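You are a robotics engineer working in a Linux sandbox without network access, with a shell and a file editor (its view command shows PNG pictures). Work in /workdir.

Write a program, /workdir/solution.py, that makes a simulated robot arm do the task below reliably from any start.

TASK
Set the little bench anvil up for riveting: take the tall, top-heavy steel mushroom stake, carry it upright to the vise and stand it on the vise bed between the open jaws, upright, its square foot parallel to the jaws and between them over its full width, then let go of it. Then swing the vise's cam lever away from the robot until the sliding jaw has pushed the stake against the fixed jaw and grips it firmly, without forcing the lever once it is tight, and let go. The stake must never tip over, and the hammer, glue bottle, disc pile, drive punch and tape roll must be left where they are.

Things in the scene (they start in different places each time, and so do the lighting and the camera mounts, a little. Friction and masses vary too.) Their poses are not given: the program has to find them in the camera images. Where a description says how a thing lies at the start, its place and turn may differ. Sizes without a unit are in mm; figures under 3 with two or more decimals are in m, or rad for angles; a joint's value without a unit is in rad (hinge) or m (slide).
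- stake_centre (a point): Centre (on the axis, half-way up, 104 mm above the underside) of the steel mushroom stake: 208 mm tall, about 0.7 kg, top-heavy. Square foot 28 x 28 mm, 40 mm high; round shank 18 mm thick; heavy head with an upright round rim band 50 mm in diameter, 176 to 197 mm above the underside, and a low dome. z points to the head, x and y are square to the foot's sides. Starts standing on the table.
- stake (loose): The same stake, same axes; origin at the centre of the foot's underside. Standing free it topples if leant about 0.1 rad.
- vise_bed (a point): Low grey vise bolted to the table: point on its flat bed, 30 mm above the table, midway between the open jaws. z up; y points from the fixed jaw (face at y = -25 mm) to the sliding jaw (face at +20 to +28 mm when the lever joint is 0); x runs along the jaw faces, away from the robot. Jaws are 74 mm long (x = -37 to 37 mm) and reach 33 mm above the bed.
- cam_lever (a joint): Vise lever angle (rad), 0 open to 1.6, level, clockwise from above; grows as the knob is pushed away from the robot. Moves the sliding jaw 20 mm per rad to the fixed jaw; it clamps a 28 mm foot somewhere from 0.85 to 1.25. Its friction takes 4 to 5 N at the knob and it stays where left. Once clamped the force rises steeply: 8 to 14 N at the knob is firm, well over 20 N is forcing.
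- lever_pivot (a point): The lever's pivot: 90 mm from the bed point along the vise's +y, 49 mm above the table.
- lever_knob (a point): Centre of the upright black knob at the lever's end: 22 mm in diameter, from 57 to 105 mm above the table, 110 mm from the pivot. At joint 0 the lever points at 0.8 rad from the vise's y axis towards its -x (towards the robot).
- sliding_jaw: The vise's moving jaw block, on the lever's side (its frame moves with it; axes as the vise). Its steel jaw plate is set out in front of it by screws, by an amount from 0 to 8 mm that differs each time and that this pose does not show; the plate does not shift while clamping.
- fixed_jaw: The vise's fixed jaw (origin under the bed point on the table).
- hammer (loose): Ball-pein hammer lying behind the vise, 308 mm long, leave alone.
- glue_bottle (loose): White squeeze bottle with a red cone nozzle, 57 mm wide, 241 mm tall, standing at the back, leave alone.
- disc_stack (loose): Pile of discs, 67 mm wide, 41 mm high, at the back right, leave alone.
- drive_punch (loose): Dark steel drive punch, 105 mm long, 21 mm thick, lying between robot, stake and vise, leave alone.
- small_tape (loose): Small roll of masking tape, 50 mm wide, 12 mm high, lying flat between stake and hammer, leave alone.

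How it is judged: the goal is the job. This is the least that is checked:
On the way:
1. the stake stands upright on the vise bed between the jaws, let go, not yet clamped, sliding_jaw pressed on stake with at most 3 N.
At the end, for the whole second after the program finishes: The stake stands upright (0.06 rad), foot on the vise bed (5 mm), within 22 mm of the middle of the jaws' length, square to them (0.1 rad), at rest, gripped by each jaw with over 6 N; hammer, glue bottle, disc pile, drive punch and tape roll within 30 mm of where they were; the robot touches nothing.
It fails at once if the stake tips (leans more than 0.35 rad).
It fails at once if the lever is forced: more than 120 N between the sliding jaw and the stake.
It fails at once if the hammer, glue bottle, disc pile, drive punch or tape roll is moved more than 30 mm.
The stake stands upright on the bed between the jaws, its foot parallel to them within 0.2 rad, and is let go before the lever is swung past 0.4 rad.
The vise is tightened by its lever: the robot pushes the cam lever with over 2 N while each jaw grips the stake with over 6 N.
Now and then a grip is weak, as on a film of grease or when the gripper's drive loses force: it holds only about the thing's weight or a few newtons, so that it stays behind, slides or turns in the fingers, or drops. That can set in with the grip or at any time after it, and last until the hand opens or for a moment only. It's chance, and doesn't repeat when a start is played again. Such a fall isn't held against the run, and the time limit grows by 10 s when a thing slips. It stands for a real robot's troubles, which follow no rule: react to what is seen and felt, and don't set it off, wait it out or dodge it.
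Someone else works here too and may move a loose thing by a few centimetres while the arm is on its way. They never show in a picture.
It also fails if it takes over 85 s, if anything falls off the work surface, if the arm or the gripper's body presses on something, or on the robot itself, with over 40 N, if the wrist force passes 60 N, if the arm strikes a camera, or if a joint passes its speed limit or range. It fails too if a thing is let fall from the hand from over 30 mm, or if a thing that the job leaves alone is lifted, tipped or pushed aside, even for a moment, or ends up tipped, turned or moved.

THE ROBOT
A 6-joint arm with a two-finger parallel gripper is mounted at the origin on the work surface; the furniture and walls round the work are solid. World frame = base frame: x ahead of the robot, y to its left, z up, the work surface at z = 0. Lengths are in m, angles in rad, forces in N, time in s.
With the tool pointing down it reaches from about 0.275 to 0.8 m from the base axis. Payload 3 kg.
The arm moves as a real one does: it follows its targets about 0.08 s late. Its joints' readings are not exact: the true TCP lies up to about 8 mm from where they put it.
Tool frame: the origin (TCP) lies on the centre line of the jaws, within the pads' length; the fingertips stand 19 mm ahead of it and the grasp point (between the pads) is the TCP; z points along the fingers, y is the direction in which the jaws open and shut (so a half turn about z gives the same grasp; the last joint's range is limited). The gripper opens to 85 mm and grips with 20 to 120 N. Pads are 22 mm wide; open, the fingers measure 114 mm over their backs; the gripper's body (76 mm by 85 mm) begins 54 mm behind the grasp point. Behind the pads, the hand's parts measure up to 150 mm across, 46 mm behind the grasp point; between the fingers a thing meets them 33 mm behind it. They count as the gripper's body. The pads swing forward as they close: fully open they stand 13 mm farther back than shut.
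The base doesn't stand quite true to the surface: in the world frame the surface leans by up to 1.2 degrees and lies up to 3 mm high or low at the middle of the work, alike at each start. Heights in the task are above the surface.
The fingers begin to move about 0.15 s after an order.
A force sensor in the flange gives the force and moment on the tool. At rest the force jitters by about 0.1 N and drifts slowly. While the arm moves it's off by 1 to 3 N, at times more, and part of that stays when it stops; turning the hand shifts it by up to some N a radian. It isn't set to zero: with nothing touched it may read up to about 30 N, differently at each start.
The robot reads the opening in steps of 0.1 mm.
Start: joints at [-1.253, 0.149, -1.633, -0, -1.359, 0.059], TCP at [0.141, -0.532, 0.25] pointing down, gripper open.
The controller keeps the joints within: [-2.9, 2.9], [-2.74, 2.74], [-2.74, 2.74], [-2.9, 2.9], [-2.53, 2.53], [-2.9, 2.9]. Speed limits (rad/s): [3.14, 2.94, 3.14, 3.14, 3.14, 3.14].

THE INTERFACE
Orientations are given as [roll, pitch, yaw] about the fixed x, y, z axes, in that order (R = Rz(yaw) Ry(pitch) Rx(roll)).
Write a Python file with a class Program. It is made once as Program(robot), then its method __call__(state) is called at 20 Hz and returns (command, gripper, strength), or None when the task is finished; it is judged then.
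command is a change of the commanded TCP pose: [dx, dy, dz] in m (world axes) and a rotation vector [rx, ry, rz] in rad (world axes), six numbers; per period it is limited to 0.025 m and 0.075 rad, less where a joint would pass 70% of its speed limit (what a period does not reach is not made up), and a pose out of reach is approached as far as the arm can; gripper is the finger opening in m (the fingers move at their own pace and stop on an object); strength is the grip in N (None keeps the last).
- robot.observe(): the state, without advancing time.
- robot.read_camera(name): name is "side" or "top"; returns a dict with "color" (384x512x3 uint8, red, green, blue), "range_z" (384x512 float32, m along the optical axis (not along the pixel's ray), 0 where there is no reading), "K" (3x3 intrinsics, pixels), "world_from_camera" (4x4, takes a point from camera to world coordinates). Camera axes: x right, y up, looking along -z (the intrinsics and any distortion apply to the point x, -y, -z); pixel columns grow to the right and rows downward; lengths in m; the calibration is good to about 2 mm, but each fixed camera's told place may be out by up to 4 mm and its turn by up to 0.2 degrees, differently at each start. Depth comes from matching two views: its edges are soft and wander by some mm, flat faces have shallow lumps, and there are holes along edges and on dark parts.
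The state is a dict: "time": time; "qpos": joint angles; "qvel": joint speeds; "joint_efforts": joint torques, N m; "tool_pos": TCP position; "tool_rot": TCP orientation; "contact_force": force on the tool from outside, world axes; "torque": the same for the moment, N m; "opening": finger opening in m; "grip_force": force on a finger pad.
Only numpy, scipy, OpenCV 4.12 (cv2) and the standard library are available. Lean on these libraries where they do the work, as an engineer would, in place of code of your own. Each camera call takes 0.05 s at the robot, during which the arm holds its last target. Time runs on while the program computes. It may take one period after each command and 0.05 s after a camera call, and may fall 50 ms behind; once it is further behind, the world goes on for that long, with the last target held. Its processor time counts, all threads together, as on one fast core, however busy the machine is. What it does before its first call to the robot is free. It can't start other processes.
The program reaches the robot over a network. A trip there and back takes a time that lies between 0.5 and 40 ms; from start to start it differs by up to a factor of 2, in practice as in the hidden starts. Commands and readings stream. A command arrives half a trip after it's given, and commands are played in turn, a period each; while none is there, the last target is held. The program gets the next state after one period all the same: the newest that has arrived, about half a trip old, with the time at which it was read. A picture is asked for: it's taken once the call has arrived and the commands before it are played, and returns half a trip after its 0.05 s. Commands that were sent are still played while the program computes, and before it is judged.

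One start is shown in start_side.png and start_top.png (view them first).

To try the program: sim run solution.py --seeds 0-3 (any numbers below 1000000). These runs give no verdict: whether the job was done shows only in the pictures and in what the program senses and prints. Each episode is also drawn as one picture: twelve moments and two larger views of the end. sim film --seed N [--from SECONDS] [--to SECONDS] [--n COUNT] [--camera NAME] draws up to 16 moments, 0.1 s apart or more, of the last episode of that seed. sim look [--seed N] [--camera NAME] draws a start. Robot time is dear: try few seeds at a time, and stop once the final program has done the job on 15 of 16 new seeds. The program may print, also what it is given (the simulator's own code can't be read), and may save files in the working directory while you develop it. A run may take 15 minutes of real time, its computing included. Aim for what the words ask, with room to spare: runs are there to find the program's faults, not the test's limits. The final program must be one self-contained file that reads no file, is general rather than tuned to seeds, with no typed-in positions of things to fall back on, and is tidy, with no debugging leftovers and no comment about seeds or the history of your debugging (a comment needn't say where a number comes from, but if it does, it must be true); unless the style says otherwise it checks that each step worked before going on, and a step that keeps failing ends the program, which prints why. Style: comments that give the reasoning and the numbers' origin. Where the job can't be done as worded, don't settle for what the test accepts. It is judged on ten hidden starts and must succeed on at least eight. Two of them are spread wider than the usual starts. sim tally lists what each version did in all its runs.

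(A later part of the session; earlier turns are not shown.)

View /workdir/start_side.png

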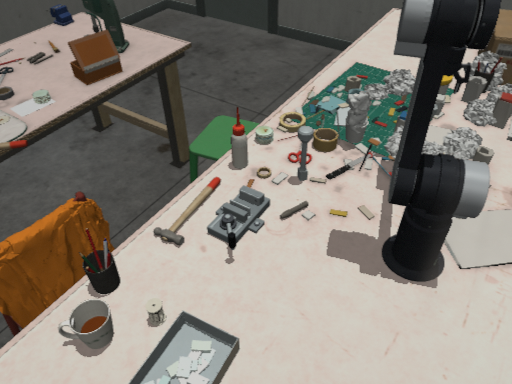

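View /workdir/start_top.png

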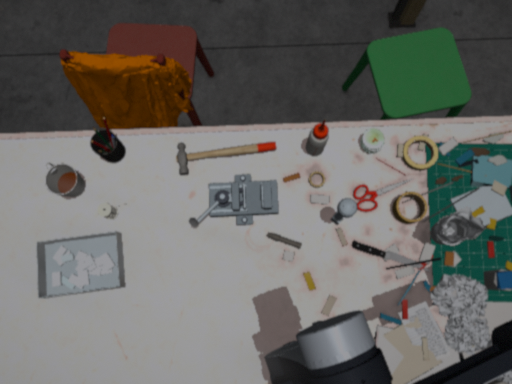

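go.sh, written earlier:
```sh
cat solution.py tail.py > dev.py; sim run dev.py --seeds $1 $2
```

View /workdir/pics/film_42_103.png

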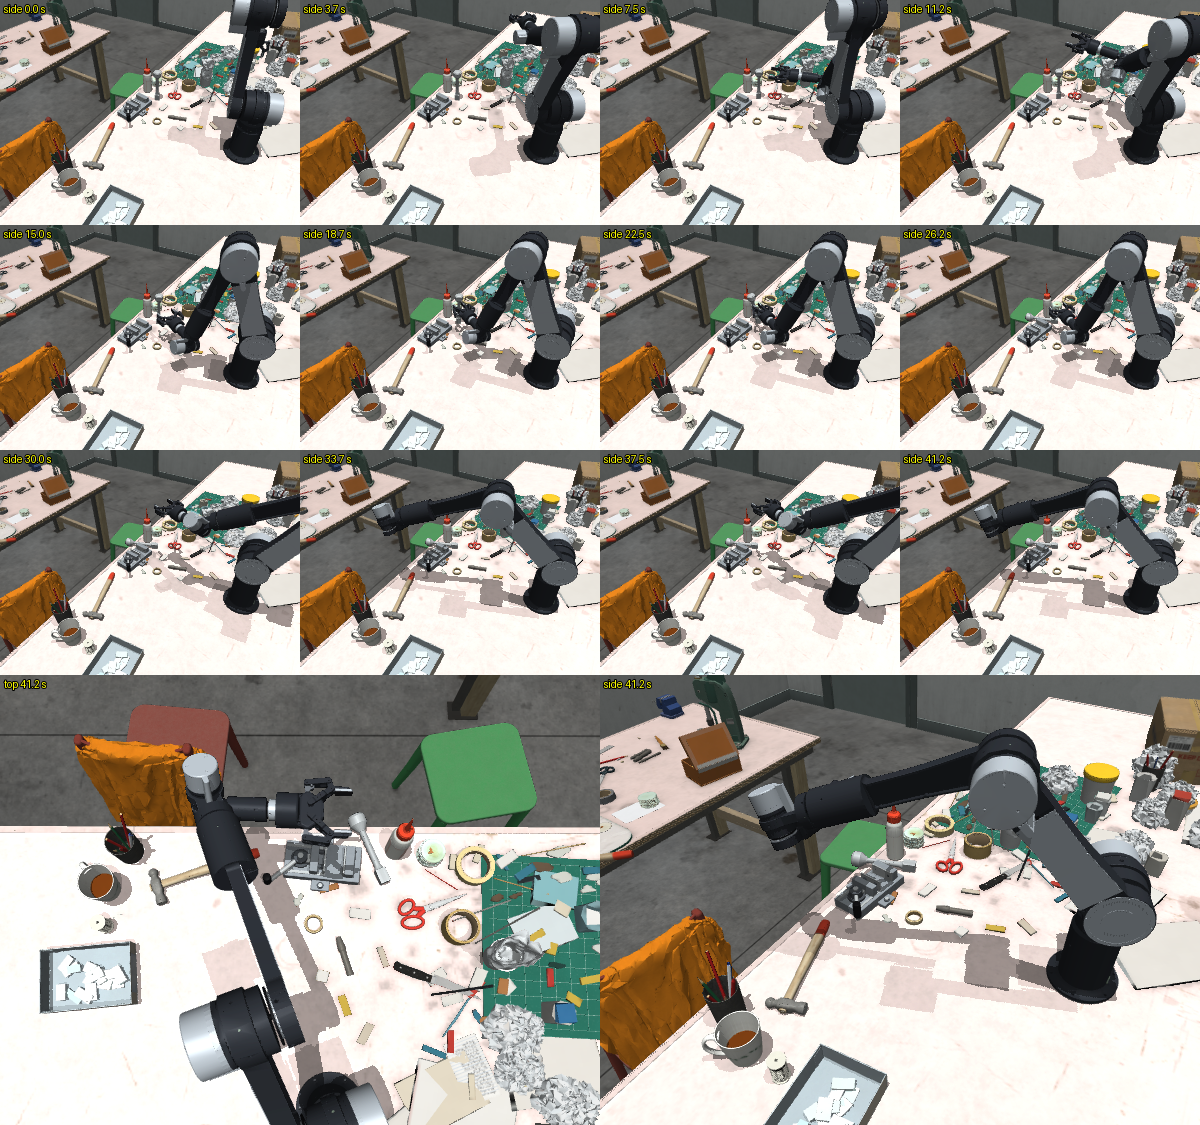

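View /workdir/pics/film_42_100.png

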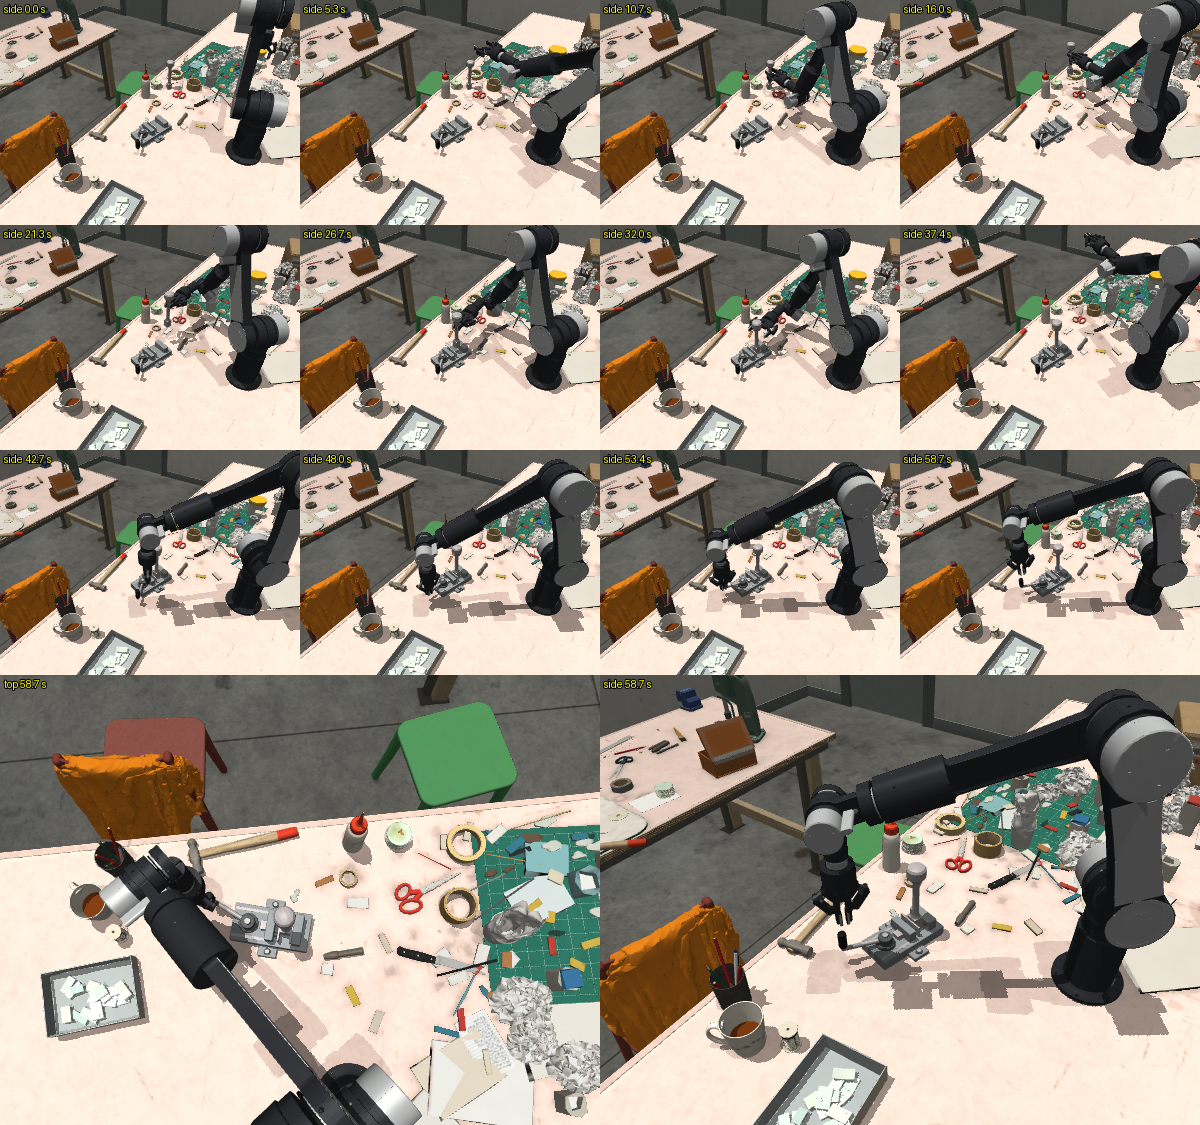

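```bash
cd /workdir && sim film --seed 103 --from 15 --to 24 --n 16 --camera top
```

```text
picture: /workdir/pics/part_0_103.png
```

View /workdir/pics/part_0_103.png

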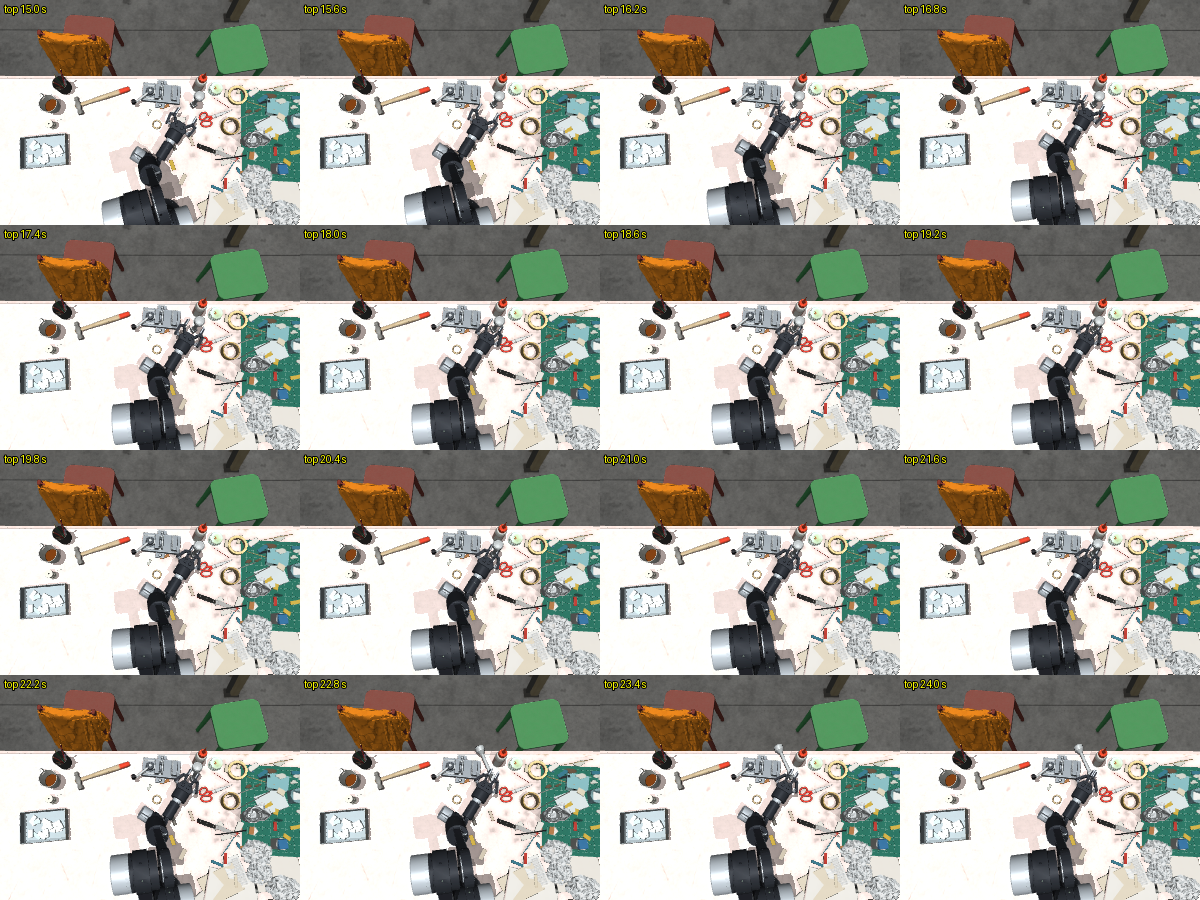

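```bash
cd /workdir && sh go.sh 103; cat lg.py; cat ov2.py
```

```text
seed 103: ran (32.35 s, 3.07 s of it while the program computed)
  peaks (forces smoothed over 0.04 s; joint_speed as a share of its limit): {'wrist_N': 1.56, 'joint_speed': 0.47}; upsets: ['stake was moved 18 mm at 7.4 s']
  printed:
    data/r_27204363/
      8.0 s  The stake is not where it was.
     24.0 s  The fingers did not close on the shank.
     30.2 s  The stake is not where it was.
     30.2 s  Stopped: no way to take the stake and put it in the vise without a collision.
seed 103 drawn, picture: /workdir/pics/film_43_103.png
1 run
import pickle,sys,numpy as np
np.set_printoptions(precision=2,suppress=True,linewidth=200,floatmode='fixed')
def load(fn):
    import glob
    L=[];P=[]
    for n in sorted(glob.glob('data/r_%s/*'%fn)) or ['data/r_%s'%fn]:
        f=open(n,'rb')
        while 1:
            try:a,b=pickle.load(f)
            except Exception:break
            L+=a;P+=b
    return L,P
if __name__=='__main__':
    L,P=load(sys.argv[1])
    if len(sys.argv)<3:
        ph=None
        for l in L:
            if l['ph']!=ph: ph=l['ph'];print('%.2f'%l['time'],ph,l['qpos'],(l['tool_pos']-l['target'][:3,3])*1000)
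    else:
        a,b,k=map(float,sys.argv[2:5]);L=[l for l in L if a<=l['time']<=b];z=L[0]
        for l in L[::int(k)]:
            R=l['target'][:3,:3]
            print('%.2f'%l['time'],l['ph'][:22].ljust(22),l['tool_pos']*1000,(l['tool_pos']-l['target'][:3,3])*1000,'F',(l['contact_force']-z['contact_force'])@R,'M',(l['torque']-z['torque'])@R,'%.1f %.1f %.0f'%(l['op']*1000,l['opening']*1000,l['grip_force']))
from ov import *
rows=[]
for fn in sys.argv[1:]:
    L,P=load(fn);rb=Rb(P);s=Scene(rb);ims=[];final=[l['held'] for l in L if l['held'] is not None][-1]
    for a,b in zip(L,L[1:]):
        if b['npics']-a['npics']==4 and a['held'] is not None and 'clamp' not in a['ph']:
            rb.i=a['npics'];s.look(2);T=a['target']@b['held'];T[:3,:3]=(a['target']@final)[:3,:3]
            if a['op']>.005: T=s.stake_in_vise(s.vise@shift(y=-.004,z=BED))
            ims.append(np.vstack([draw(s.top,STAKE,T,22,20,6),draw(s.side,STAKE,T,22,40,6)]))
    rows.append(np.hstack((ims+[ims[0]*0]*7)[:7]))
cv2.imwrite('v.png',np.vstack(rows))
```

```bash
cd /workdir && python3 lg.py 27204363 | head -40; python3 lg.py 27204363 17 23.5 2; cat ov.py
cat > rp.py <<'E'
from ov import *
import sys
np.set_printoptions(precision=4)
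L,P=load(sys.argv[1]);rb=Rb(P);s=Scene(rb);ims=[]
print('init',s.stake[:3,3],s.bottle[:3,3],s.correction)
ims.append(np.vstack([draw(s.top,STAKE,s.stake,30,30,4),draw(s.side,STAKE,s.stake,30,40,4)]))
last=s.stake
for a,b in zip(L,L[1:]):
    if b['npics']-a['npics']>=2 and a['held'] is None and a['time']<25:
      for i in range(a['npics'],b['npics'],2):
        rb.i=i;s.look();T=s.find_stake(last)
        print(a['time'],None if T is None else T[:3,3],a['tool_pos'],[round(scores([v],STAKE,T,np.zeros((1,3)))[0],2) for v in s.views],[len(v.outline(STAKE,T)[0]) for v in s.views])
        if np.linalg.norm(T[:2,3]-last[:2,3])>.005: last=T
        ims.append(np.vstack([draw(s.top,STAKE,T,30,30,4),draw(s.side,STAKE,T,30,40,4)]))
cv2.imwrite('v.png',np.hstack(ims))
E
python3 rp.py 27204363
```

```text
0.00 move/follow/step [-1.25  0.15 -1.63  0.00 -1.36  0.06] [ 0.00  0.00 -1.46]
1.54 pick/travel/move_joints [-1.25  0.12 -1.47  0.00 -1.55  0.06] [-0.26 -0.08 -3.15]
6.46 pick/move/follow [-0.88 -0.26 -2.55 -1.29  1.28  0.79] [-0.04 -0.31  1.73]
8.01 pick/withdraw/grip [-0.85  0.43 -2.50 -1.16  1.48  0.19] [-2.97  5.13 -1.76]
8.59 pick/withdraw/move [-0.85  0.43 -2.49 -1.16  1.48  0.19] [-0.32  0.57 -0.95]
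10.14 pick/travel/move_joints [-0.87 -0.26 -2.56 -1.29  1.28  0.78] [0.29 3.91 1.34]
13.44 pick/move/follow [ 0.22 -0.51 -2.54  1.12  0.87 -0.94] [ 0.05 -0.98  1.05]
14.96 pick/reach_in/move [ 0.27  0.36 -2.48  0.83  1.38 -0.23] [-0.71 -0.88  1.67]
17.01 pick/take/centre_on_shank [ 0.10  0.44 -2.34  0.67  1.30 -0.23] [-0.62 -0.18  0.46]
23.28 pick/take/creep_fingers [ 0.12  0.45 -2.32  0.70  1.30 -0.24] [0.19 0.05 0.27]
23.58 pick/take/grip [ 0.12  0.45 -2.32  0.70  1.30 -0.24] [0.18 0.04 0.27]
24.03 pick/take/let_go [ 0.12  0.45 -2.32  0.70  1.30 -0.24] [0.18 0.03 0.28]
25.93 pick/withdraw/grip [ 0.12  0.45 -2.32  0.70  1.30 -0.24] [0.18 0.04 0.27]
26.28 pick/withdraw/move [ 0.12  0.45 -2.32  0.70  1.30 -0.24] [ 0.46 -0.08  0.29]
28.88 pick/travel/move_joints [ 0.23 -0.51 -2.55  1.11  0.88 -0.93] [-4.50  2.43 -4.02]
30.16  [ 0.20 -0.31 -2.42  1.04  0.88 -0.85] [ 1.09 -0.08 -0.92]
17.01 pick/take/centre_on_sh [ 566.41 -146.24  144.95] [-0.62 -0.18  0.46] F [0.00 0.00 0.00] M [0.00 0.00 0.00] 52.0 85.0 0
17.33 pick/take/centre_on_sh [ 567.12 -146.71  144.94] [ 0.10 -0.65  0.45] F [0.00 0.04 0.22] M [ 0.00  0.00 -0.00] 52.0 85.0 0
17.43 pick/take/centre_on_sh [ 567.11 -146.71  144.91] [ 0.08 -0.65  0.42] F [ 0.17 -0.22  0.36] M [ 0.00 -0.01 -0.01] 52.0 79.5 0
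17.53 pick/take/centre_on_sh [ 567.11 -146.71  144.92] [ 0.09 -0.65  0.43] F [ 0.09 -0.02  0.09] M [ 0.00 -0.00 -0.00] 52.0 65.8 0
17.63 pick/take/centre_on_sh [ 567.13 -146.71  144.94] [ 0.10 -0.65  0.45] F [ 0.32 -0.28  0.46] M [-0.00 -0.01 -0.01] 52.0 52.5 0
17.73 pick/take/centre_on_sh [ 567.12 -146.72  144.93] [ 0.09 -0.66  0.44] F [ 0.39 -0.23  0.25] M [-0.00 -0.01 -0.00] 52.0 52.0 0
17.83 pick/take/centre_on_sh [ 567.12 -146.71  144.93] [ 0.09 -0.65  0.44] F [ 0.17 -0.41  0.14] M [ 0.01 -0.01  0.01] 52.0 52.0 0
17.93 pick/take/centre_on_sh [ 567.12 -146.71  144.93] [ 0.10 -0.65  0.44] F [ 0.05 -0.23  0.18] M [ 0.01 -0.00  0.00] 52.0 52.0 0
18.03 pick/take/centre_on_sh [ 567.12 -146.72  144.93] [ 0.09 -0.66  0.44] F [ 0.02 -0.33  0.08] M [ 0.01 -0.01 -0.00] 52.0 52.0 0
18.13 pick/take/centre_on_sh [ 567.11 -146.72  144.93] [ 0.09 -0.66  0.44] F [ 0.06 -0.45  0.13] M [ 0.00 -0.01 -0.01] 50.4 52.0 0
18.23 pick/take/centre_on_sh [ 567.11 -146.71  144.92] [ 0.08 -0.65  0.43] F [ 0.09 -0.49  0.52] M [ 0.02 -0.01 -0.01] 48.9 52.0 0
18.33 pick/take/centre_on_sh [ 567.12 -146.72  144.93] [ 0.09 -0.66  0.44] F [ 0.22 -0.62  0.35] M [-0.01 -0.01  0.00] 47.3 50.4 0
18.43 pick/take/centre_on_sh [ 567.12 -146.71  144.93] [ 0.09 -0.66  0.44] F [ 0.30 -0.34  0.37] M [ 0.00 -0.01 -0.00] 45.7 48.8 0
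18.53 pick/take/centre_on_sh [ 567.12 -146.72  144.93] [ 0.10 -0.66  0.44] F [ 0.00 -0.35 -0.09] M [ 0.01 -0.01 -0.00] 44.1 47.4 0
18.63 pick/take/centre_on_sh [ 567.12 -146.71  144.93] [ 0.10 -0.65  0.44] F [ 0.22 -0.42  0.22] M [ 0.00 -0.00  0.00] 42.6 45.8 0
18.73 pick/take/centre_on_sh [ 567.12 -146.71  144.93] [ 0.10 -0.65  0.45] F [ 0.11 -0.04  0.05] M [ 0.00 -0.01 -0.00] 41.0 44.2 0
18.83 pick/take/centre_on_sh [ 567.12 -146.71  144.92] [ 0.10 -0.65  0.43] F [ 0.09 -0.37  0.17] M [ 0.00 -0.01 -0.00] 39.4 42.6 0
18.93 pick/take/centre_on_sh [ 567.12 -146.71  144.93] [ 0.10 -0.65  0.44] F [ 0.08 -0.36 -0.02] M [ 0.01 -0.01 -0.00] 37.9 41.1 0
19.03 pick/take/centre_on_sh [ 567.12 -146.71  144.93] [ 0.09 -0.65  0.44] F [ 0.05 -0.11  0.24] M [-0.01 -0.01 -0.01] 36.3 39.5 0
19.13 pick/take/centre_on_sh [ 567.12 -146.71  144.93] [ 0.09 -0.65  0.44] F [ 0.15 -0.16  0.36] M [ 0.01 -0.01 -0.01] 34.7 37.9 0
19.23 pick/take/centre_on_sh [ 567.12 -146.70  144.93] [ 0.10 -0.64  0.44] F [ 0.26 -0.52  0.17] M [ 0.01 -0.00 -0.01] 33.1 36.3 0
19.33 pick/take/centre_on_sh [ 567.12 -146.71  144.93] [ 0.09 -0.66  0.44] F [ 0.39 -0.27  0.37] M [ 0.00 -0.00 -0.01] 31.6 34.7 0
19.43 pick/take/centre_on_sh [ 567.12 -146.71  144.93] [ 0.09 -0.65  0.44] F [ 0.16 -0.25  0.33] M [ 0.00 -0.00 -0.01] 30.0 33.2 0
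19.53 pick/take/centre_on_sh [ 567.12 -146.71  144.93] [ 0.09 -0.65  0.45] F [ 0.11 -0.35  0.36] M [ 0.00 -0.01 -0.00] 28.4 31.6 0
19.63 pick/take/centre_on_sh [ 567.12 -146.71  144.93] [ 0.10 -0.65  0.44] F [ 0.43 -0.51  0.31] M [ 0.00 -0.02 -0.01] 26.9 30.0 0
19.73 pick/take/centre_on_sh [ 567.13 -146.71  144.93] [ 0.10 -0.65  0.45] F [ 0.13 -0.46  0.29] M [ 0.01 -0.01 -0.01] 25.3 28.4 0
19.83 pick/take/centre_on_sh [ 567.13 -146.70  144.94] [ 0.04 -0.74  0.45] F [ 0.29 -0.62  0.37] M [ 0.03 -0.01 -0.01] 28.9 26.9 0
19.93 pick/take/centre_on_sh [ 567.12 -146.71  144.93] [-0.40 -1.46  0.45] F [ 0.16 -0.59  0.19] M [ 0.02 -0.01 -0.01] 28.9 25.3 0
20.03 pick/take/centre_on_sh [ 567.12 -146.72  144.93] [-1.12 -2.67  0.46] F [ 0.04 -0.24  0.20] M [ 0.00 -0.01 -0.01] 28.9 28.5 0
20.13 pick/take/centre_on_sh [ 567.50 -145.64  145.02] [-1.53 -2.89  0.57] F [-0.23 -0.07  0.73] M [ 0.01 -0.01 -0.00] 28.9 28.9 0
20.23 pick/take/centre_on_sh [ 568.53 -143.96  145.65] [-1.10 -2.21  1.22] F [-0.55  0.64  0.81] M [-0.11 -0.13  0.02] 28.9 28.9 0
20.33 pick/take/centre_on_sh [ 569.63 -142.56  146.44] [-0.21 -1.18  2.01] F [-0.42 -0.25  0.98] M [-0.05 -0.06  0.01] 28.9 28.9 0
20.43 pick/take/centre_on_sh [ 570.18 -141.61  146.16] [ 0.33 -0.23  1.73] F [0.54 0.03 1.20] M [-0.06  0.07  0.00] 28.9 28.9 0
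20.53 pick/take/centre_on_sh [ 570.11 -141.39  145.23] [ 0.26 -0.02  0.80] F [0.92 0.28 1.04] M [-0.07  0.10 -0.02] 28.9 28.9 0
20.63 pick/take/centre_on_sh [ 570.00 -141.47  144.99] [ 0.15 -0.09  0.56] F [0.83 0.07 0.96] M [-0.07  0.09 -0.02] 28.9 28.9 0
20.73 pick/take/centre_on_sh [ 569.94 -141.52  144.91] [ 0.09 -0.15  0.48] F [1.00 0.35 1.12] M [-0.08  0.11 -0.02] 28.9 28.9 0
20.83 pick/take/centre_on_sh [ 569.90 -141.56  144.87] [ 0.05 -0.19  0.44] F [ 0.85 -0.18  1.18] M [-0.07  0.11 -0.03] 28.9 28.9 0
20.93 pick/take/centre_on_sh [ 569.87 -141.58  144.82] [ 0.02 -0.20  0.39] F [ 0.80 -0.03  0.86] M [-0.08  0.12 -0.03] 28.9 28.9 0
21.03 pick/take/centre_on_sh [ 569.86 -141.60  144.82] [ 0.01 -0.22  0.38] F [ 1.11 -0.05  0.99] M [-0.07  0.12 -0.02] 28.9 28.9 0
21.13 pick/take/centre_on_sh [ 569.85 -141.60  144.79] [ 0.00 -0.23  0.36] F [1.08 0.13 0.93] M [-0.07  0.12 -0.03] 27.4 28.9 0
21.23 pick/take/centre_on_sh [ 569.84 -141.61  144.79] [-0.01 -0.23  0.36] F [ 0.95 -0.24  0.90] M [-0.07  0.12 -0.03] 25.9 28.9 0
21.33 pick/take/centre_on_sh [ 569.83 -141.62  144.77] [-0.23 -0.59  0.34] F [-0.03  0.17  0.38] M [-0.06 -0.01 -0.01] 30.2 27.4 0
21.43 pick/take/centre_on_sh [ 569.89 -141.50  144.80] [-0.74 -1.43  0.38] F [0.12 0.48 0.44] M [-0.12 -0.04 -0.01] 30.2 26.0 0
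21.53 pick/take/centre_on_sh [ 570.67 -140.57  145.24] [-0.75 -1.81  0.84] F [-0.21 -0.48  0.86] M [-0.00 -0.04  0.02] 30.2 30.1 0
21.63 pick/take/centre_on_sh [ 571.40 -139.30  145.01] [-0.81 -1.83  0.63] F [0.21 0.82 1.06] M [-0.11  0.00 -0.01] 30.2 30.1 0
21.73 pick/take/centre_on_sh [ 572.19 -137.89  144.95] [-0.59 -1.38  0.58] F [0.13 1.05 1.06] M [-0.11  0.04 -0.01] 30.2 30.1 0
21.83 pick/take/centre_on_sh [ 572.81 -136.78  144.99] [-0.17 -0.62  0.62] F [0.11 0.78 0.41] M [-0.06  0.01 -0.00] 30.2 30.1 0
21.93 pick/take/centre_on_sh [ 573.11 -136.24  145.03] [ 0.12 -0.08  0.66] F [0.19 0.48 0.30] M [-0.06 -0.01  0.01] 30.2 30.1 0
22.03 pick/take/centre_on_sh [ 573.12 -136.21  145.03] [ 0.13 -0.04  0.66] F [0.21 0.40 0.21] M [-0.05 -0.01 -0.00] 30.2 30.1 0
22.13 pick/take/centre_on_sh [ 573.12 -136.19  145.01] [ 0.13 -0.03  0.65] F [0.35 0.41 0.21] M [-0.03 -0.01 -0.00] 30.2 30.1 0
22.23 pick/take/centre_on_sh [ 573.11 -136.21  145.03] [ 0.13 -0.05  0.66] F [0.57 0.38 0.05] M [-0.03 -0.00 -0.00] 30.2 30.1 0
22.33 pick/take/centre_on_sh [ 573.11 -136.20  145.02] [ 0.13 -0.03  0.65] F [0.47 0.23 0.17] M [-0.02 -0.01  0.00] 30.2 30.1 0
22.43 pick/take/centre_on_sh [ 573.11 -136.20  145.02] [ 0.13 -0.04  0.66] F [-0.12  0.59 -0.17] M [-0.03 -0.01  0.01] 30.2 30.1 0
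22.53 pick/take/centre_on_sh [ 573.12 -136.20  145.02] [ 0.13 -0.04  0.66] F [0.23 0.51 0.26] M [-0.04 -0.01  0.01] 30.2 30.1 0
22.63 pick/take/centre_on_sh [ 573.12 -136.20  145.02] [ 0.13 -0.04  0.65] F [0.17 0.38 0.11] M [-0.04  0.01  0.02] 28.6 30.1 0
22.73 pick/take/centre_on_sh [ 573.17 -136.13  144.64] [0.18 0.03 0.27] F [-0.11 -0.18  0.33] M [-0.01 -0.02 -0.01] 27.0 30.1 0
22.83 pick/take/centre_on_sh [ 573.17 -136.13  144.64] [0.18 0.03 0.28] F [ 0.48 -0.30  0.42] M [-0.02 -0.02 -0.01] 25.4 28.5 0
22.93 pick/take/centre_on_sh [ 573.17 -136.13  144.64] [0.18 0.03 0.27] F [0.34 0.18 0.22] M [-0.00 -0.01 -0.00] 23.8 27.1 0
23.03 pick/take/centre_on_sh [ 573.16 -136.12  144.63] [0.17 0.04 0.27] F [-0.08 -0.19 -0.01] M [-0.01 -0.01 -0.01] 22.2 25.5 0
23.13 pick/take/centre_on_sh [ 573.17 -136.12  144.65] [0.19 0.04 0.29] F [-0.15 -0.22  0.13] M [-0.01 -0.01  0.00] 20.6 23.9 0
23.23 pick/take/centre_on_sh [ 573.17 -136.12  144.65] [0.18 0.04 0.28] F [0.21 0.45 0.31] M [-0.00 -0.02  0.00] 19.0 22.3 0
23.33 pick/take/creep_finger [ 573.17 -136.12  144.64] [0.19 0.04 0.27] F [-0.03  0.01  0.21] M [-0.01 -0.01 -0.01] 17.7 20.7 0
23.43 pick/take/creep_finger [ 573.17 -136.12  144.64] [0.18 0.04 0.27] F [ 0.07 -0.01  0.33] M [-0.01 -0.02 -0.00] 16.3 19.1 0
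from solution import *
from lg import load
import sys
class Rb:
    def __init__(s,P): s.P=P;s.i=0
    def read_camera(s,n):
        t,m,c=s.P[s.i];assert m==n;s.i+=1;return c
def draw(v,shape,T,W=30,H=45,k=6):
    P,n=v.outline(shape,T);uv=v.project(place(T,P));c=v.project(place(T,np.array([0,0,.1]))).astype(int)-[W,H]
    im=cv2.resize(np.clip(v.color[c[1]:c[1]+2*H,c[0]:c[0]+2*W,::-1]*1.3,0,255).astype('u1'),None,fx=k,fy=k,interpolation=cv2.INTER_CUBIC)
    for x in (uv-c+.5)*k: cv2.circle(im,tuple(x.astype(int)),1,(0,0,255),-1)
    return im
if __name__=='__main__':
    L,P=load(sys.argv[1]);rb=Rb(P);s=Scene(rb);rows=[]
    for a,b in zip(L,L[1:]):
        if b['npics']-a['npics']==4 and a['held'] is not None:
            rb.i=a['npics'];s.look(2)
            exp=a['target']@a['held'] if b['op']<.005 else s.vise@shift(y=-.005,z=BED)
            sc,T=s.stake_near(exp);print(b['time'],sc,difference(exp,T)*1000,foot_turn(s.views,T),foot_turn([s.side],T),foot_turn([s.top],T))
            rows.append(np.vstack([draw(v,STAKE,T) for v in s.views]))
    cv2.imwrite('v.png',np.hstack(rows))
init [ 0.5681 -0.1302  0.0072] [ 0.6652 -0.1720  0.0085] {'top': array([-0.0012,  0.0004, -0.0000]), 'side': array([ 0.0027, -0.0009,  0.0000])}
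6.4083 [ 0.5681 -0.1300  0.0072] [ 0.4906 -0.1514  0.3512] [np.float32(7.23), np.float32(8.98)] [123, 174]
7.9583 [ 0.5679 -0.1482  0.0075] [ 0.4876 -0.1457  0.1453] [np.float32(7.4), np.float32(9.21)] [125, 172]
10.0917 [ 0.5681 -0.1484  0.0075] [ 0.4911 -0.1468  0.3491] [np.float32(7.06), np.float32(9.05)] [123, 171]
13.3917 [ 0.5679 -0.1482  0.0075] [ 0.4986 -0.1060  0.3502] [np.float32(7.48), np.float32(9.08)] [125, 172]
14.9083 [ 0.5677 -0.1483  0.0075] [ 0.4981 -0.1059  0.1483] [np.float32(7.42), np.float32(9.14)] [125, 147]
15.95 [ 0.5682 -0.1485  0.0075] [ 0.5309 -0.1247  0.1447] [np.float32(7.44), np.float32(9.14)] [125, 139]
16.9583 [ 0.5681 -0.1484  0.0075] [ 0.5652 -0.1454  0.1450] [np.float32(7.49), np.float32(8.57)] [124, 147]
```

```bash
cd /workdir && cat > lg2.py <<'E'
from lg import *
np.set_printoptions(precision=3)
L,P=load(sys.argv[1]);a,b=map(float,sys.argv[2:4]);L=[l for l in L if a<=l['time']<=b]
z=np.mean([np.r_[l['contact_force'],l['torque']] for l in L[:8]],0);t0=L[0]['target']
for l in L:
    R=l['target'][:3,:3]
    print('%.2f'%l['time'],'tgt %5.1f act %5.1f'%((l['target'][:3,3]-t0[:3,3])@R[:,1]*1e3,(l['tool_pos']-t0[:3,3])@R[:,1]*1e3),'F',(l['contact_force']-z[:3])@R,'M/L',(l['torque']-z[3:])@R/.175,'%.1f %.1f %.2f'%(l['op']*1000,l['opening']*1000,l['grip_force']))
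E
python3 lg2.py 27204363 17.7 22.9; ls data | grep r_ | wc -l
```

```text
17.73 tgt   0.0 act   0.5 F [0.199 0.077 0.075] M/L [-0.035 -0.011 -0.010] 52.0 52.0 0.00
17.78 tgt   0.0 act   0.5 F [-0.066 -0.081  0.033] M/L [-0.043  0.013  0.030] 52.0 52.0 0.00
17.83 tgt   0.0 act   0.5 F [-0.024 -0.109 -0.036] M/L [ 0.026 -0.005  0.051] 52.0 52.0 0.00
17.88 tgt   0.0 act   0.5 F [-0.077  0.065 -0.096] M/L [-0.021 -0.024 -0.063] 52.0 52.0 0.00
17.93 tgt   0.0 act   0.5 F [-0.143  0.074  0.005] M/L [0.028 0.030 0.017] 52.0 52.0 0.00
17.98 tgt   0.0 act   0.5 F [ 0.060 -0.002  0.092] M/L [ 0.019 -0.016 -0.013] 52.0 52.0 0.00
18.03 tgt   0.0 act   0.5 F [-0.167 -0.027 -0.101] M/L [0.028 0.008 0.006] 52.0 52.0 0.00
18.08 tgt   0.0 act   0.5 F [0.218 0.003 0.028] M/L [-0.001  0.004 -0.019] 51.2 52.0 0.00
18.13 tgt   0.0 act   0.5 F [-0.131 -0.151 -0.048] M/L [ 0.001 -0.025 -0.033] 50.4 52.0 0.00
18.18 tgt   0.0 act   0.5 F [-0.092  0.197  0.187] M/L [ 0.001  0.028 -0.047] 49.6 52.0 0.00
18.23 tgt   0.0 act   0.5 F [-0.104 -0.186  0.344] M/L [ 0.128 -0.012 -0.067] 48.9 52.0 0.00
18.28 tgt   0.0 act   0.5 F [-0.148  0.010 -0.066] M/L [ 0.009 -0.027 -0.030] 48.1 51.3 0.00
18.33 tgt   0.0 act   0.5 F [ 0.026 -0.313  0.173] M/L [-0.060  0.018  0.034] 47.3 50.4 0.00
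18.38 tgt   0.0 act   0.5 F [-0.214 -0.217  0.039] M/L [ 0.010 -0.004 -0.009] 46.5 49.7 0.00
18.43 tgt   0.0 act   0.5 F [ 0.114 -0.033  0.192] M/L [-0.003 -0.006 -0.005] 45.7 48.8 0.00
18.48 tgt   0.0 act   0.5 F [-0.158  0.032 -0.062] M/L [ 0.011  0.012 -0.038] 44.9 48.1 0.00
18.53 tgt   0.0 act   0.5 F [-0.190 -0.042 -0.267] M/L [ 0.027  0.012 -0.002] 44.1 47.4 0.00
18.58 tgt   0.0 act   0.5 F [-0.154 -0.273  0.327] M/L [ 0.036 -0.016  0.002] 43.4 46.5 0.00
18.63 tgt   0.0 act   0.5 F [ 0.033 -0.117  0.042] M/L [0.018 0.042 0.023] 42.6 45.8 0.00
18.68 tgt   0.0 act   0.5 F [-0.125  0.116  0.094] M/L [ 0.013  0.027 -0.048] 41.8 44.9 0.00
18.73 tgt   0.0 act   0.5 F [-0.078  0.265 -0.131] M/L [ 0.004  0.013 -0.009] 41.0 44.2 0.00
18.78 tgt   0.0 act   0.5 F [ 0.178 -0.137  0.169] M/L [ 0.028  0.022 -0.060] 40.2 43.4 0.00
18.83 tgt   0.0 act   0.5 F [-0.097 -0.067 -0.004] M/L [ 0.002  0.012 -0.017] 39.4 42.6 0.00
18.88 tgt   0.0 act   0.5 F [-0.074  0.060 -0.127] M/L [ 0.001  0.011 -0.034] 38.6 41.8 0.00
18.93 tgt   0.0 act   0.5 F [-0.110 -0.060 -0.197] M/L [0.046 0.022 0.003] 37.9 41.1 0.00
18.98 tgt   0.0 act   0.5 F [ 0.029 -0.244  0.264] M/L [-0.015  0.029 -0.004] 37.1 40.2 0.00
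19.03 tgt   0.0 act   0.5 F [-0.141  0.194  0.062] M/L [-0.050 -0.014 -0.024] 36.3 39.5 0.00
19.08 tgt   0.0 act   0.5 F [ 0.032 -0.237 -0.063] M/L [ 0.006  0.031 -0.001] 35.5 38.6 0.00
19.13 tgt   0.0 act   0.5 F [-0.035  0.142  0.179] M/L [ 0.066  0.004 -0.058] 34.7 37.9 0.00
19.18 tgt   0.0 act   0.5 F [ 0.016 -0.055  0.109] M/L [ 0.027 -0.014 -0.058] 33.9 37.1 0.00
19.23 tgt   0.0 act   0.5 F [ 0.074 -0.221 -0.004] M/L [ 0.030  0.033 -0.040] 33.1 36.3 0.00
19.28 tgt   0.0 act   0.5 F [ 0.216 -0.271  0.207] M/L [-0.001  0.014 -0.032] 32.4 35.5 0.00
19.33 tgt   0.0 act   0.5 F [0.198 0.029 0.190] M/L [ 0.014  0.040 -0.040] 31.6 34.7 0.00
19.38 tgt   0.0 act   0.5 F [ 0.007 -0.037 -0.119] M/L [ 0.013 -0.012 -0.077] 30.8 33.9 0.00
19.43 tgt   0.0 act   0.5 F [-0.026  0.053  0.157] M/L [ 0.004  0.050 -0.064] 30.0 33.2 0.00
19.48 tgt   0.0 act   0.5 F [0.153 0.019 0.173] M/L [ 0.077 -0.029 -0.015] 29.2 32.3 0.00
19.53 tgt   0.0 act   0.5 F [-0.083 -0.047  0.183] M/L [ 0.021 -0.001 -0.008] 28.4 31.6 0.00
19.58 tgt   0.0 act   0.5 F [ 0.603 -0.031  0.313] M/L [0.042 0.010 0.003] 27.6 30.8 0.00
19.63 tgt   0.0 act   0.5 F [ 0.239 -0.202  0.133] M/L [ 0.015 -0.055 -0.031] 26.9 30.0 0.00
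19.68 tgt   0.0 act   0.5 F [-0.147  0.051  0.062] M/L [-0.029  0.063 -0.029] 26.1 29.3 0.04
19.73 tgt   0.0 act   0.5 F [-0.063 -0.158  0.115] M/L [ 0.052 -0.000 -0.026] 25.3 28.4 0.00
19.78 tgt   0.0 act   0.5 F [ 0.220 -0.543  0.511] M/L [0.235 0.025 0.019] 24.5 27.7 0.00
19.83 tgt  -0.1 act   0.5 F [ 0.098 -0.318  0.198] M/L [ 0.167  0.016 -0.027] 28.9 26.9 0.00
19.88 tgt  -0.4 act   0.5 F [ 0.212 -0.173 -0.160] M/L [ 0.091  0.019 -0.024] 28.9 26.1 0.00
19.93 tgt  -0.9 act   0.5 F [-0.030 -0.289  0.012] M/L [ 0.093 -0.026 -0.064] 28.9 25.3 0.00
19.98 tgt  -1.6 act   0.5 F [ 0.294 -0.111  0.086] M/L [ 0.108  0.049 -0.063] 28.9 24.5 0.00
20.03 tgt  -2.3 act   0.5 F [-0.153  0.064  0.023] M/L [ 0.014 -0.025 -0.052] 28.9 28.5 0.00
20.08 tgt  -3.1 act   0.4 F [-0.582  1.428  0.127] M/L [-0.896 -0.025 -0.057] 28.9 28.9 0.15
20.13 tgt  -3.9 act  -0.6 F [-0.415  0.232  0.553] M/L [ 0.065  0.011 -0.009] 28.9 28.9 0.00
20.18 tgt  -4.5 act  -1.7 F [0.232 0.207 0.575] M/L [-0.076  0.004 -0.015] 28.9 28.9 0.04
20.23 tgt  -5.0 act  -2.6 F [-0.737  0.943  0.629] M/L [-0.630 -0.708  0.104] 28.9 28.9 0.28
20.28 tgt  -5.4 act  -3.4 F [-0.931  1.122  0.683] M/L [-0.682 -0.511  0.105] 28.9 28.9 0.24
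20.33 tgt  -5.5 act  -4.3 F [-0.610  0.049  0.807] M/L [-0.314 -0.308  0.059] 28.9 28.9 0.19
20.38 tgt  -5.5 act  -5.0 F [0.451 0.372 1.237] M/L [-0.311  0.375 -0.006] 28.9 28.9 0.21
20.43 tgt  -5.5 act  -5.4 F [0.354 0.338 1.026] M/L [-0.330  0.439  0.018] 28.9 28.9 0.20
20.48 tgt  -5.5 act  -5.6 F [-0.010  0.465  0.927] M/L [-0.240  0.335 -0.059] 28.9 28.9 0.22
20.53 tgt  -5.5 act  -5.6 F [0.730 0.579 0.859] M/L [-0.432  0.602 -0.120] 28.9 28.9 0.28
20.58 tgt  -5.5 act  -5.5 F [0.712 0.346 0.832] M/L [-0.450  0.590 -0.143] 28.9 28.9 0.29
20.63 tgt  -5.5 act  -5.5 F [0.644 0.368 0.779] M/L [-0.409  0.569 -0.101] 28.9 28.9 0.27
20.68 tgt  -5.5 act  -5.4 F [0.994 0.691 0.571] M/L [-0.467  0.650 -0.078] 28.9 28.9 0.28
20.73 tgt  -5.5 act  -5.4 F [0.813 0.650 0.948] M/L [-0.477  0.682 -0.114] 28.9 28.9 0.31
20.78 tgt  -5.5 act  -5.4 F [0.843 0.546 0.614] M/L [-0.409  0.755 -0.141] 28.9 28.9 0.28
20.83 tgt  -5.5 act  -5.3 F [0.658 0.122 1.007] M/L [-0.382  0.704 -0.135] 28.9 28.9 0.27
20.88 tgt  -5.5 act  -5.3 F [0.454 0.393 0.778] M/L [-0.389  0.698 -0.137] 28.9 28.9 0.29
20.93 tgt  -5.5 act  -5.3 F [0.611 0.274 0.686] M/L [-0.466  0.734 -0.140] 28.9 28.9 0.30
20.98 tgt  -5.5 act  -5.3 F [0.839 0.375 0.588] M/L [-0.407  0.681 -0.157] 28.9 28.9 0.27
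21.03 tgt  -5.5 act  -5.3 F [0.917 0.256 0.817] M/L [-0.395  0.738 -0.113] 28.9 28.9 0.28
21.08 tgt  -5.5 act  -5.3 F [0.439 0.298 0.689] M/L [-0.481  0.707 -0.173] 28.2 28.9 0.29
21.13 tgt  -5.5 act  -5.3 F [0.887 0.435 0.758] M/L [-0.428  0.739 -0.148] 27.4 28.9 0.29
21.18 tgt  -5.5 act  -5.3 F [0.767 0.386 0.630] M/L [-0.387  0.723 -0.137] 26.6 28.9 0.29
21.23 tgt  -5.5 act  -5.3 F [0.761 0.060 0.719] M/L [-0.409  0.745 -0.170] 25.9 28.9 0.29
21.28 tgt  -5.6 act  -5.3 F [ 0.230 -0.382  0.448] M/L [ 0.080 -0.043 -0.072] 30.2 28.2 0.00
21.33 tgt  -5.9 act  -5.2 F [-0.221  0.471  0.204] M/L [-0.335 -0.010 -0.054] 30.2 27.4 0.18
21.38 tgt  -6.4 act  -5.3 F [-0.261  0.085  0.559] M/L [ 0.119 -0.093  0.007] 30.2 26.7 0.00
21.43 tgt  -7.0 act  -5.4 F [-0.074  0.788  0.262] M/L [-0.671 -0.186 -0.034] 30.2 26.0 0.34
21.48 tgt  -7.7 act  -5.9 F [-0.562  0.299  0.412] M/L [-0.036 -0.079  0.081] 30.2 29.9 0.00
21.53 tgt  -8.5 act  -6.6 F [-0.405 -0.179  0.679] M/L [-0.026 -0.160  0.098] 30.2 30.1 0.00
21.58 tgt  -9.3 act  -7.2 F [0.244 0.395 0.532] M/L [-0.097  0.050  0.080] 30.2 30.1 0.00
21.63 tgt -10.0 act  -8.0 F [0.016 1.119 0.888] M/L [-0.635  0.069 -0.031] 30.2 30.1 0.37
21.68 tgt -10.7 act  -8.9 F [-0.127  0.570  0.685] M/L [-0.010 -0.033  0.034] 30.2 30.1 0.01
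21.73 tgt -11.1 act  -9.7 F [-0.057  1.353  0.888] M/L [-0.610  0.280 -0.023] 30.2 30.1 0.27
21.78 tgt -11.4 act -10.4 F [-0.040  0.496  0.661] M/L [-0.197  0.016  0.010] 30.2 30.1 0.06
21.83 tgt -11.6 act -10.9 F [-0.079  1.078  0.229] M/L [-0.347  0.102  0.005] 30.2 30.1 0.12
21.88 tgt -11.6 act -11.3 F [-0.355  0.172 -0.108] M/L [-0.235 -0.007  0.076] 30.2 30.1 0.05
21.93 tgt -11.6 act -11.5 F [-0.001  0.780  0.120] M/L [-0.357  0.011  0.041] 30.2 30.1 0.08
21.98 tgt -11.6 act -11.6 F [-0.158  0.657  0.199] M/L [-0.267  0.036 -0.013] 30.2 30.1 0.05
22.03 tgt -11.6 act -11.6 F [0.018 0.708 0.033] M/L [-0.275  0.018 -0.015] 30.2 30.1 0.05
22.08 tgt -11.6 act -11.6 F [ 0.108  0.384 -0.258] M/L [-0.155 -0.011  0.017] 30.2 30.1 0.00
22.13 tgt -11.6 act -11.6 F [0.162 0.716 0.033] M/L [-0.195  0.005  0.005] 30.2 30.1 0.00
22.18 tgt -11.6 act -11.6 F [-0.125  0.588 -0.014] M/L [-0.138  0.036  0.051] 30.2 30.1 0.00
22.23 tgt -11.6 act -11.6 F [ 0.379  0.680 -0.124] M/L [-0.188  0.044 -0.003] 30.2 30.1 0.00
22.28 tgt -11.6 act -11.6 F [ 0.125  0.843 -0.051] M/L [-0.146  0.002  0.025] 30.2 30.1 0.00
22.33 tgt -11.6 act -11.6 F [ 0.278  0.529 -0.011] M/L [-0.133 -0.006  0.023] 30.2 30.1 0.00
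22.38 tgt -11.6 act -11.6 F [ 0.210  0.615 -0.104] M/L [-0.058  0.050 -0.011] 30.2 30.1 0.05
22.43 tgt -11.6 act -11.6 F [-0.305  0.892 -0.350] M/L [-0.204  0.001  0.065] 30.2 30.1 0.00
22.48 tgt -11.6 act -11.6 F [-0.135  0.588 -0.088] M/L [-0.157  0.028  0.069] 30.2 30.1 0.00
22.53 tgt -11.6 act -11.6 F [0.043 0.810 0.079] M/L [-0.226  0.008  0.052] 30.2 30.1 0.00
22.58 tgt -11.6 act -11.6 F [-0.098  0.506 -0.158] M/L [-0.110  0.040 -0.015] 29.4 30.1 0.00
22.63 tgt -11.6 act -11.6 F [-0.019  0.682 -0.071] M/L [-0.240  0.132  0.100] 28.6 30.1 0.00
22.68 tgt -11.6 act -11.6 F [ 0.078  0.162 -0.116] M/L [-0.073  0.031  0.026] 27.8 30.1 0.00
22.73 tgt -11.6 act -11.7 F [-0.299  0.120  0.158] M/L [-0.068 -0.055 -0.047] 27.0 30.1 0.00
22.78 tgt -11.6 act -11.7 F [-0.052  0.415  0.075] M/L [-0.055 -0.062 -0.001] 26.2 29.4 0.00
22.83 tgt -11.6 act -11.7 F [0.292 0.000 0.243] M/L [-0.102 -0.045 -0.031] 25.4 28.5 0.00
22.88 tgt -11.6 act -11.7 F [-0.033  0.222 -0.106] M/L [-0.046 -0.017  0.015] 24.6 27.8 0.00
10
```

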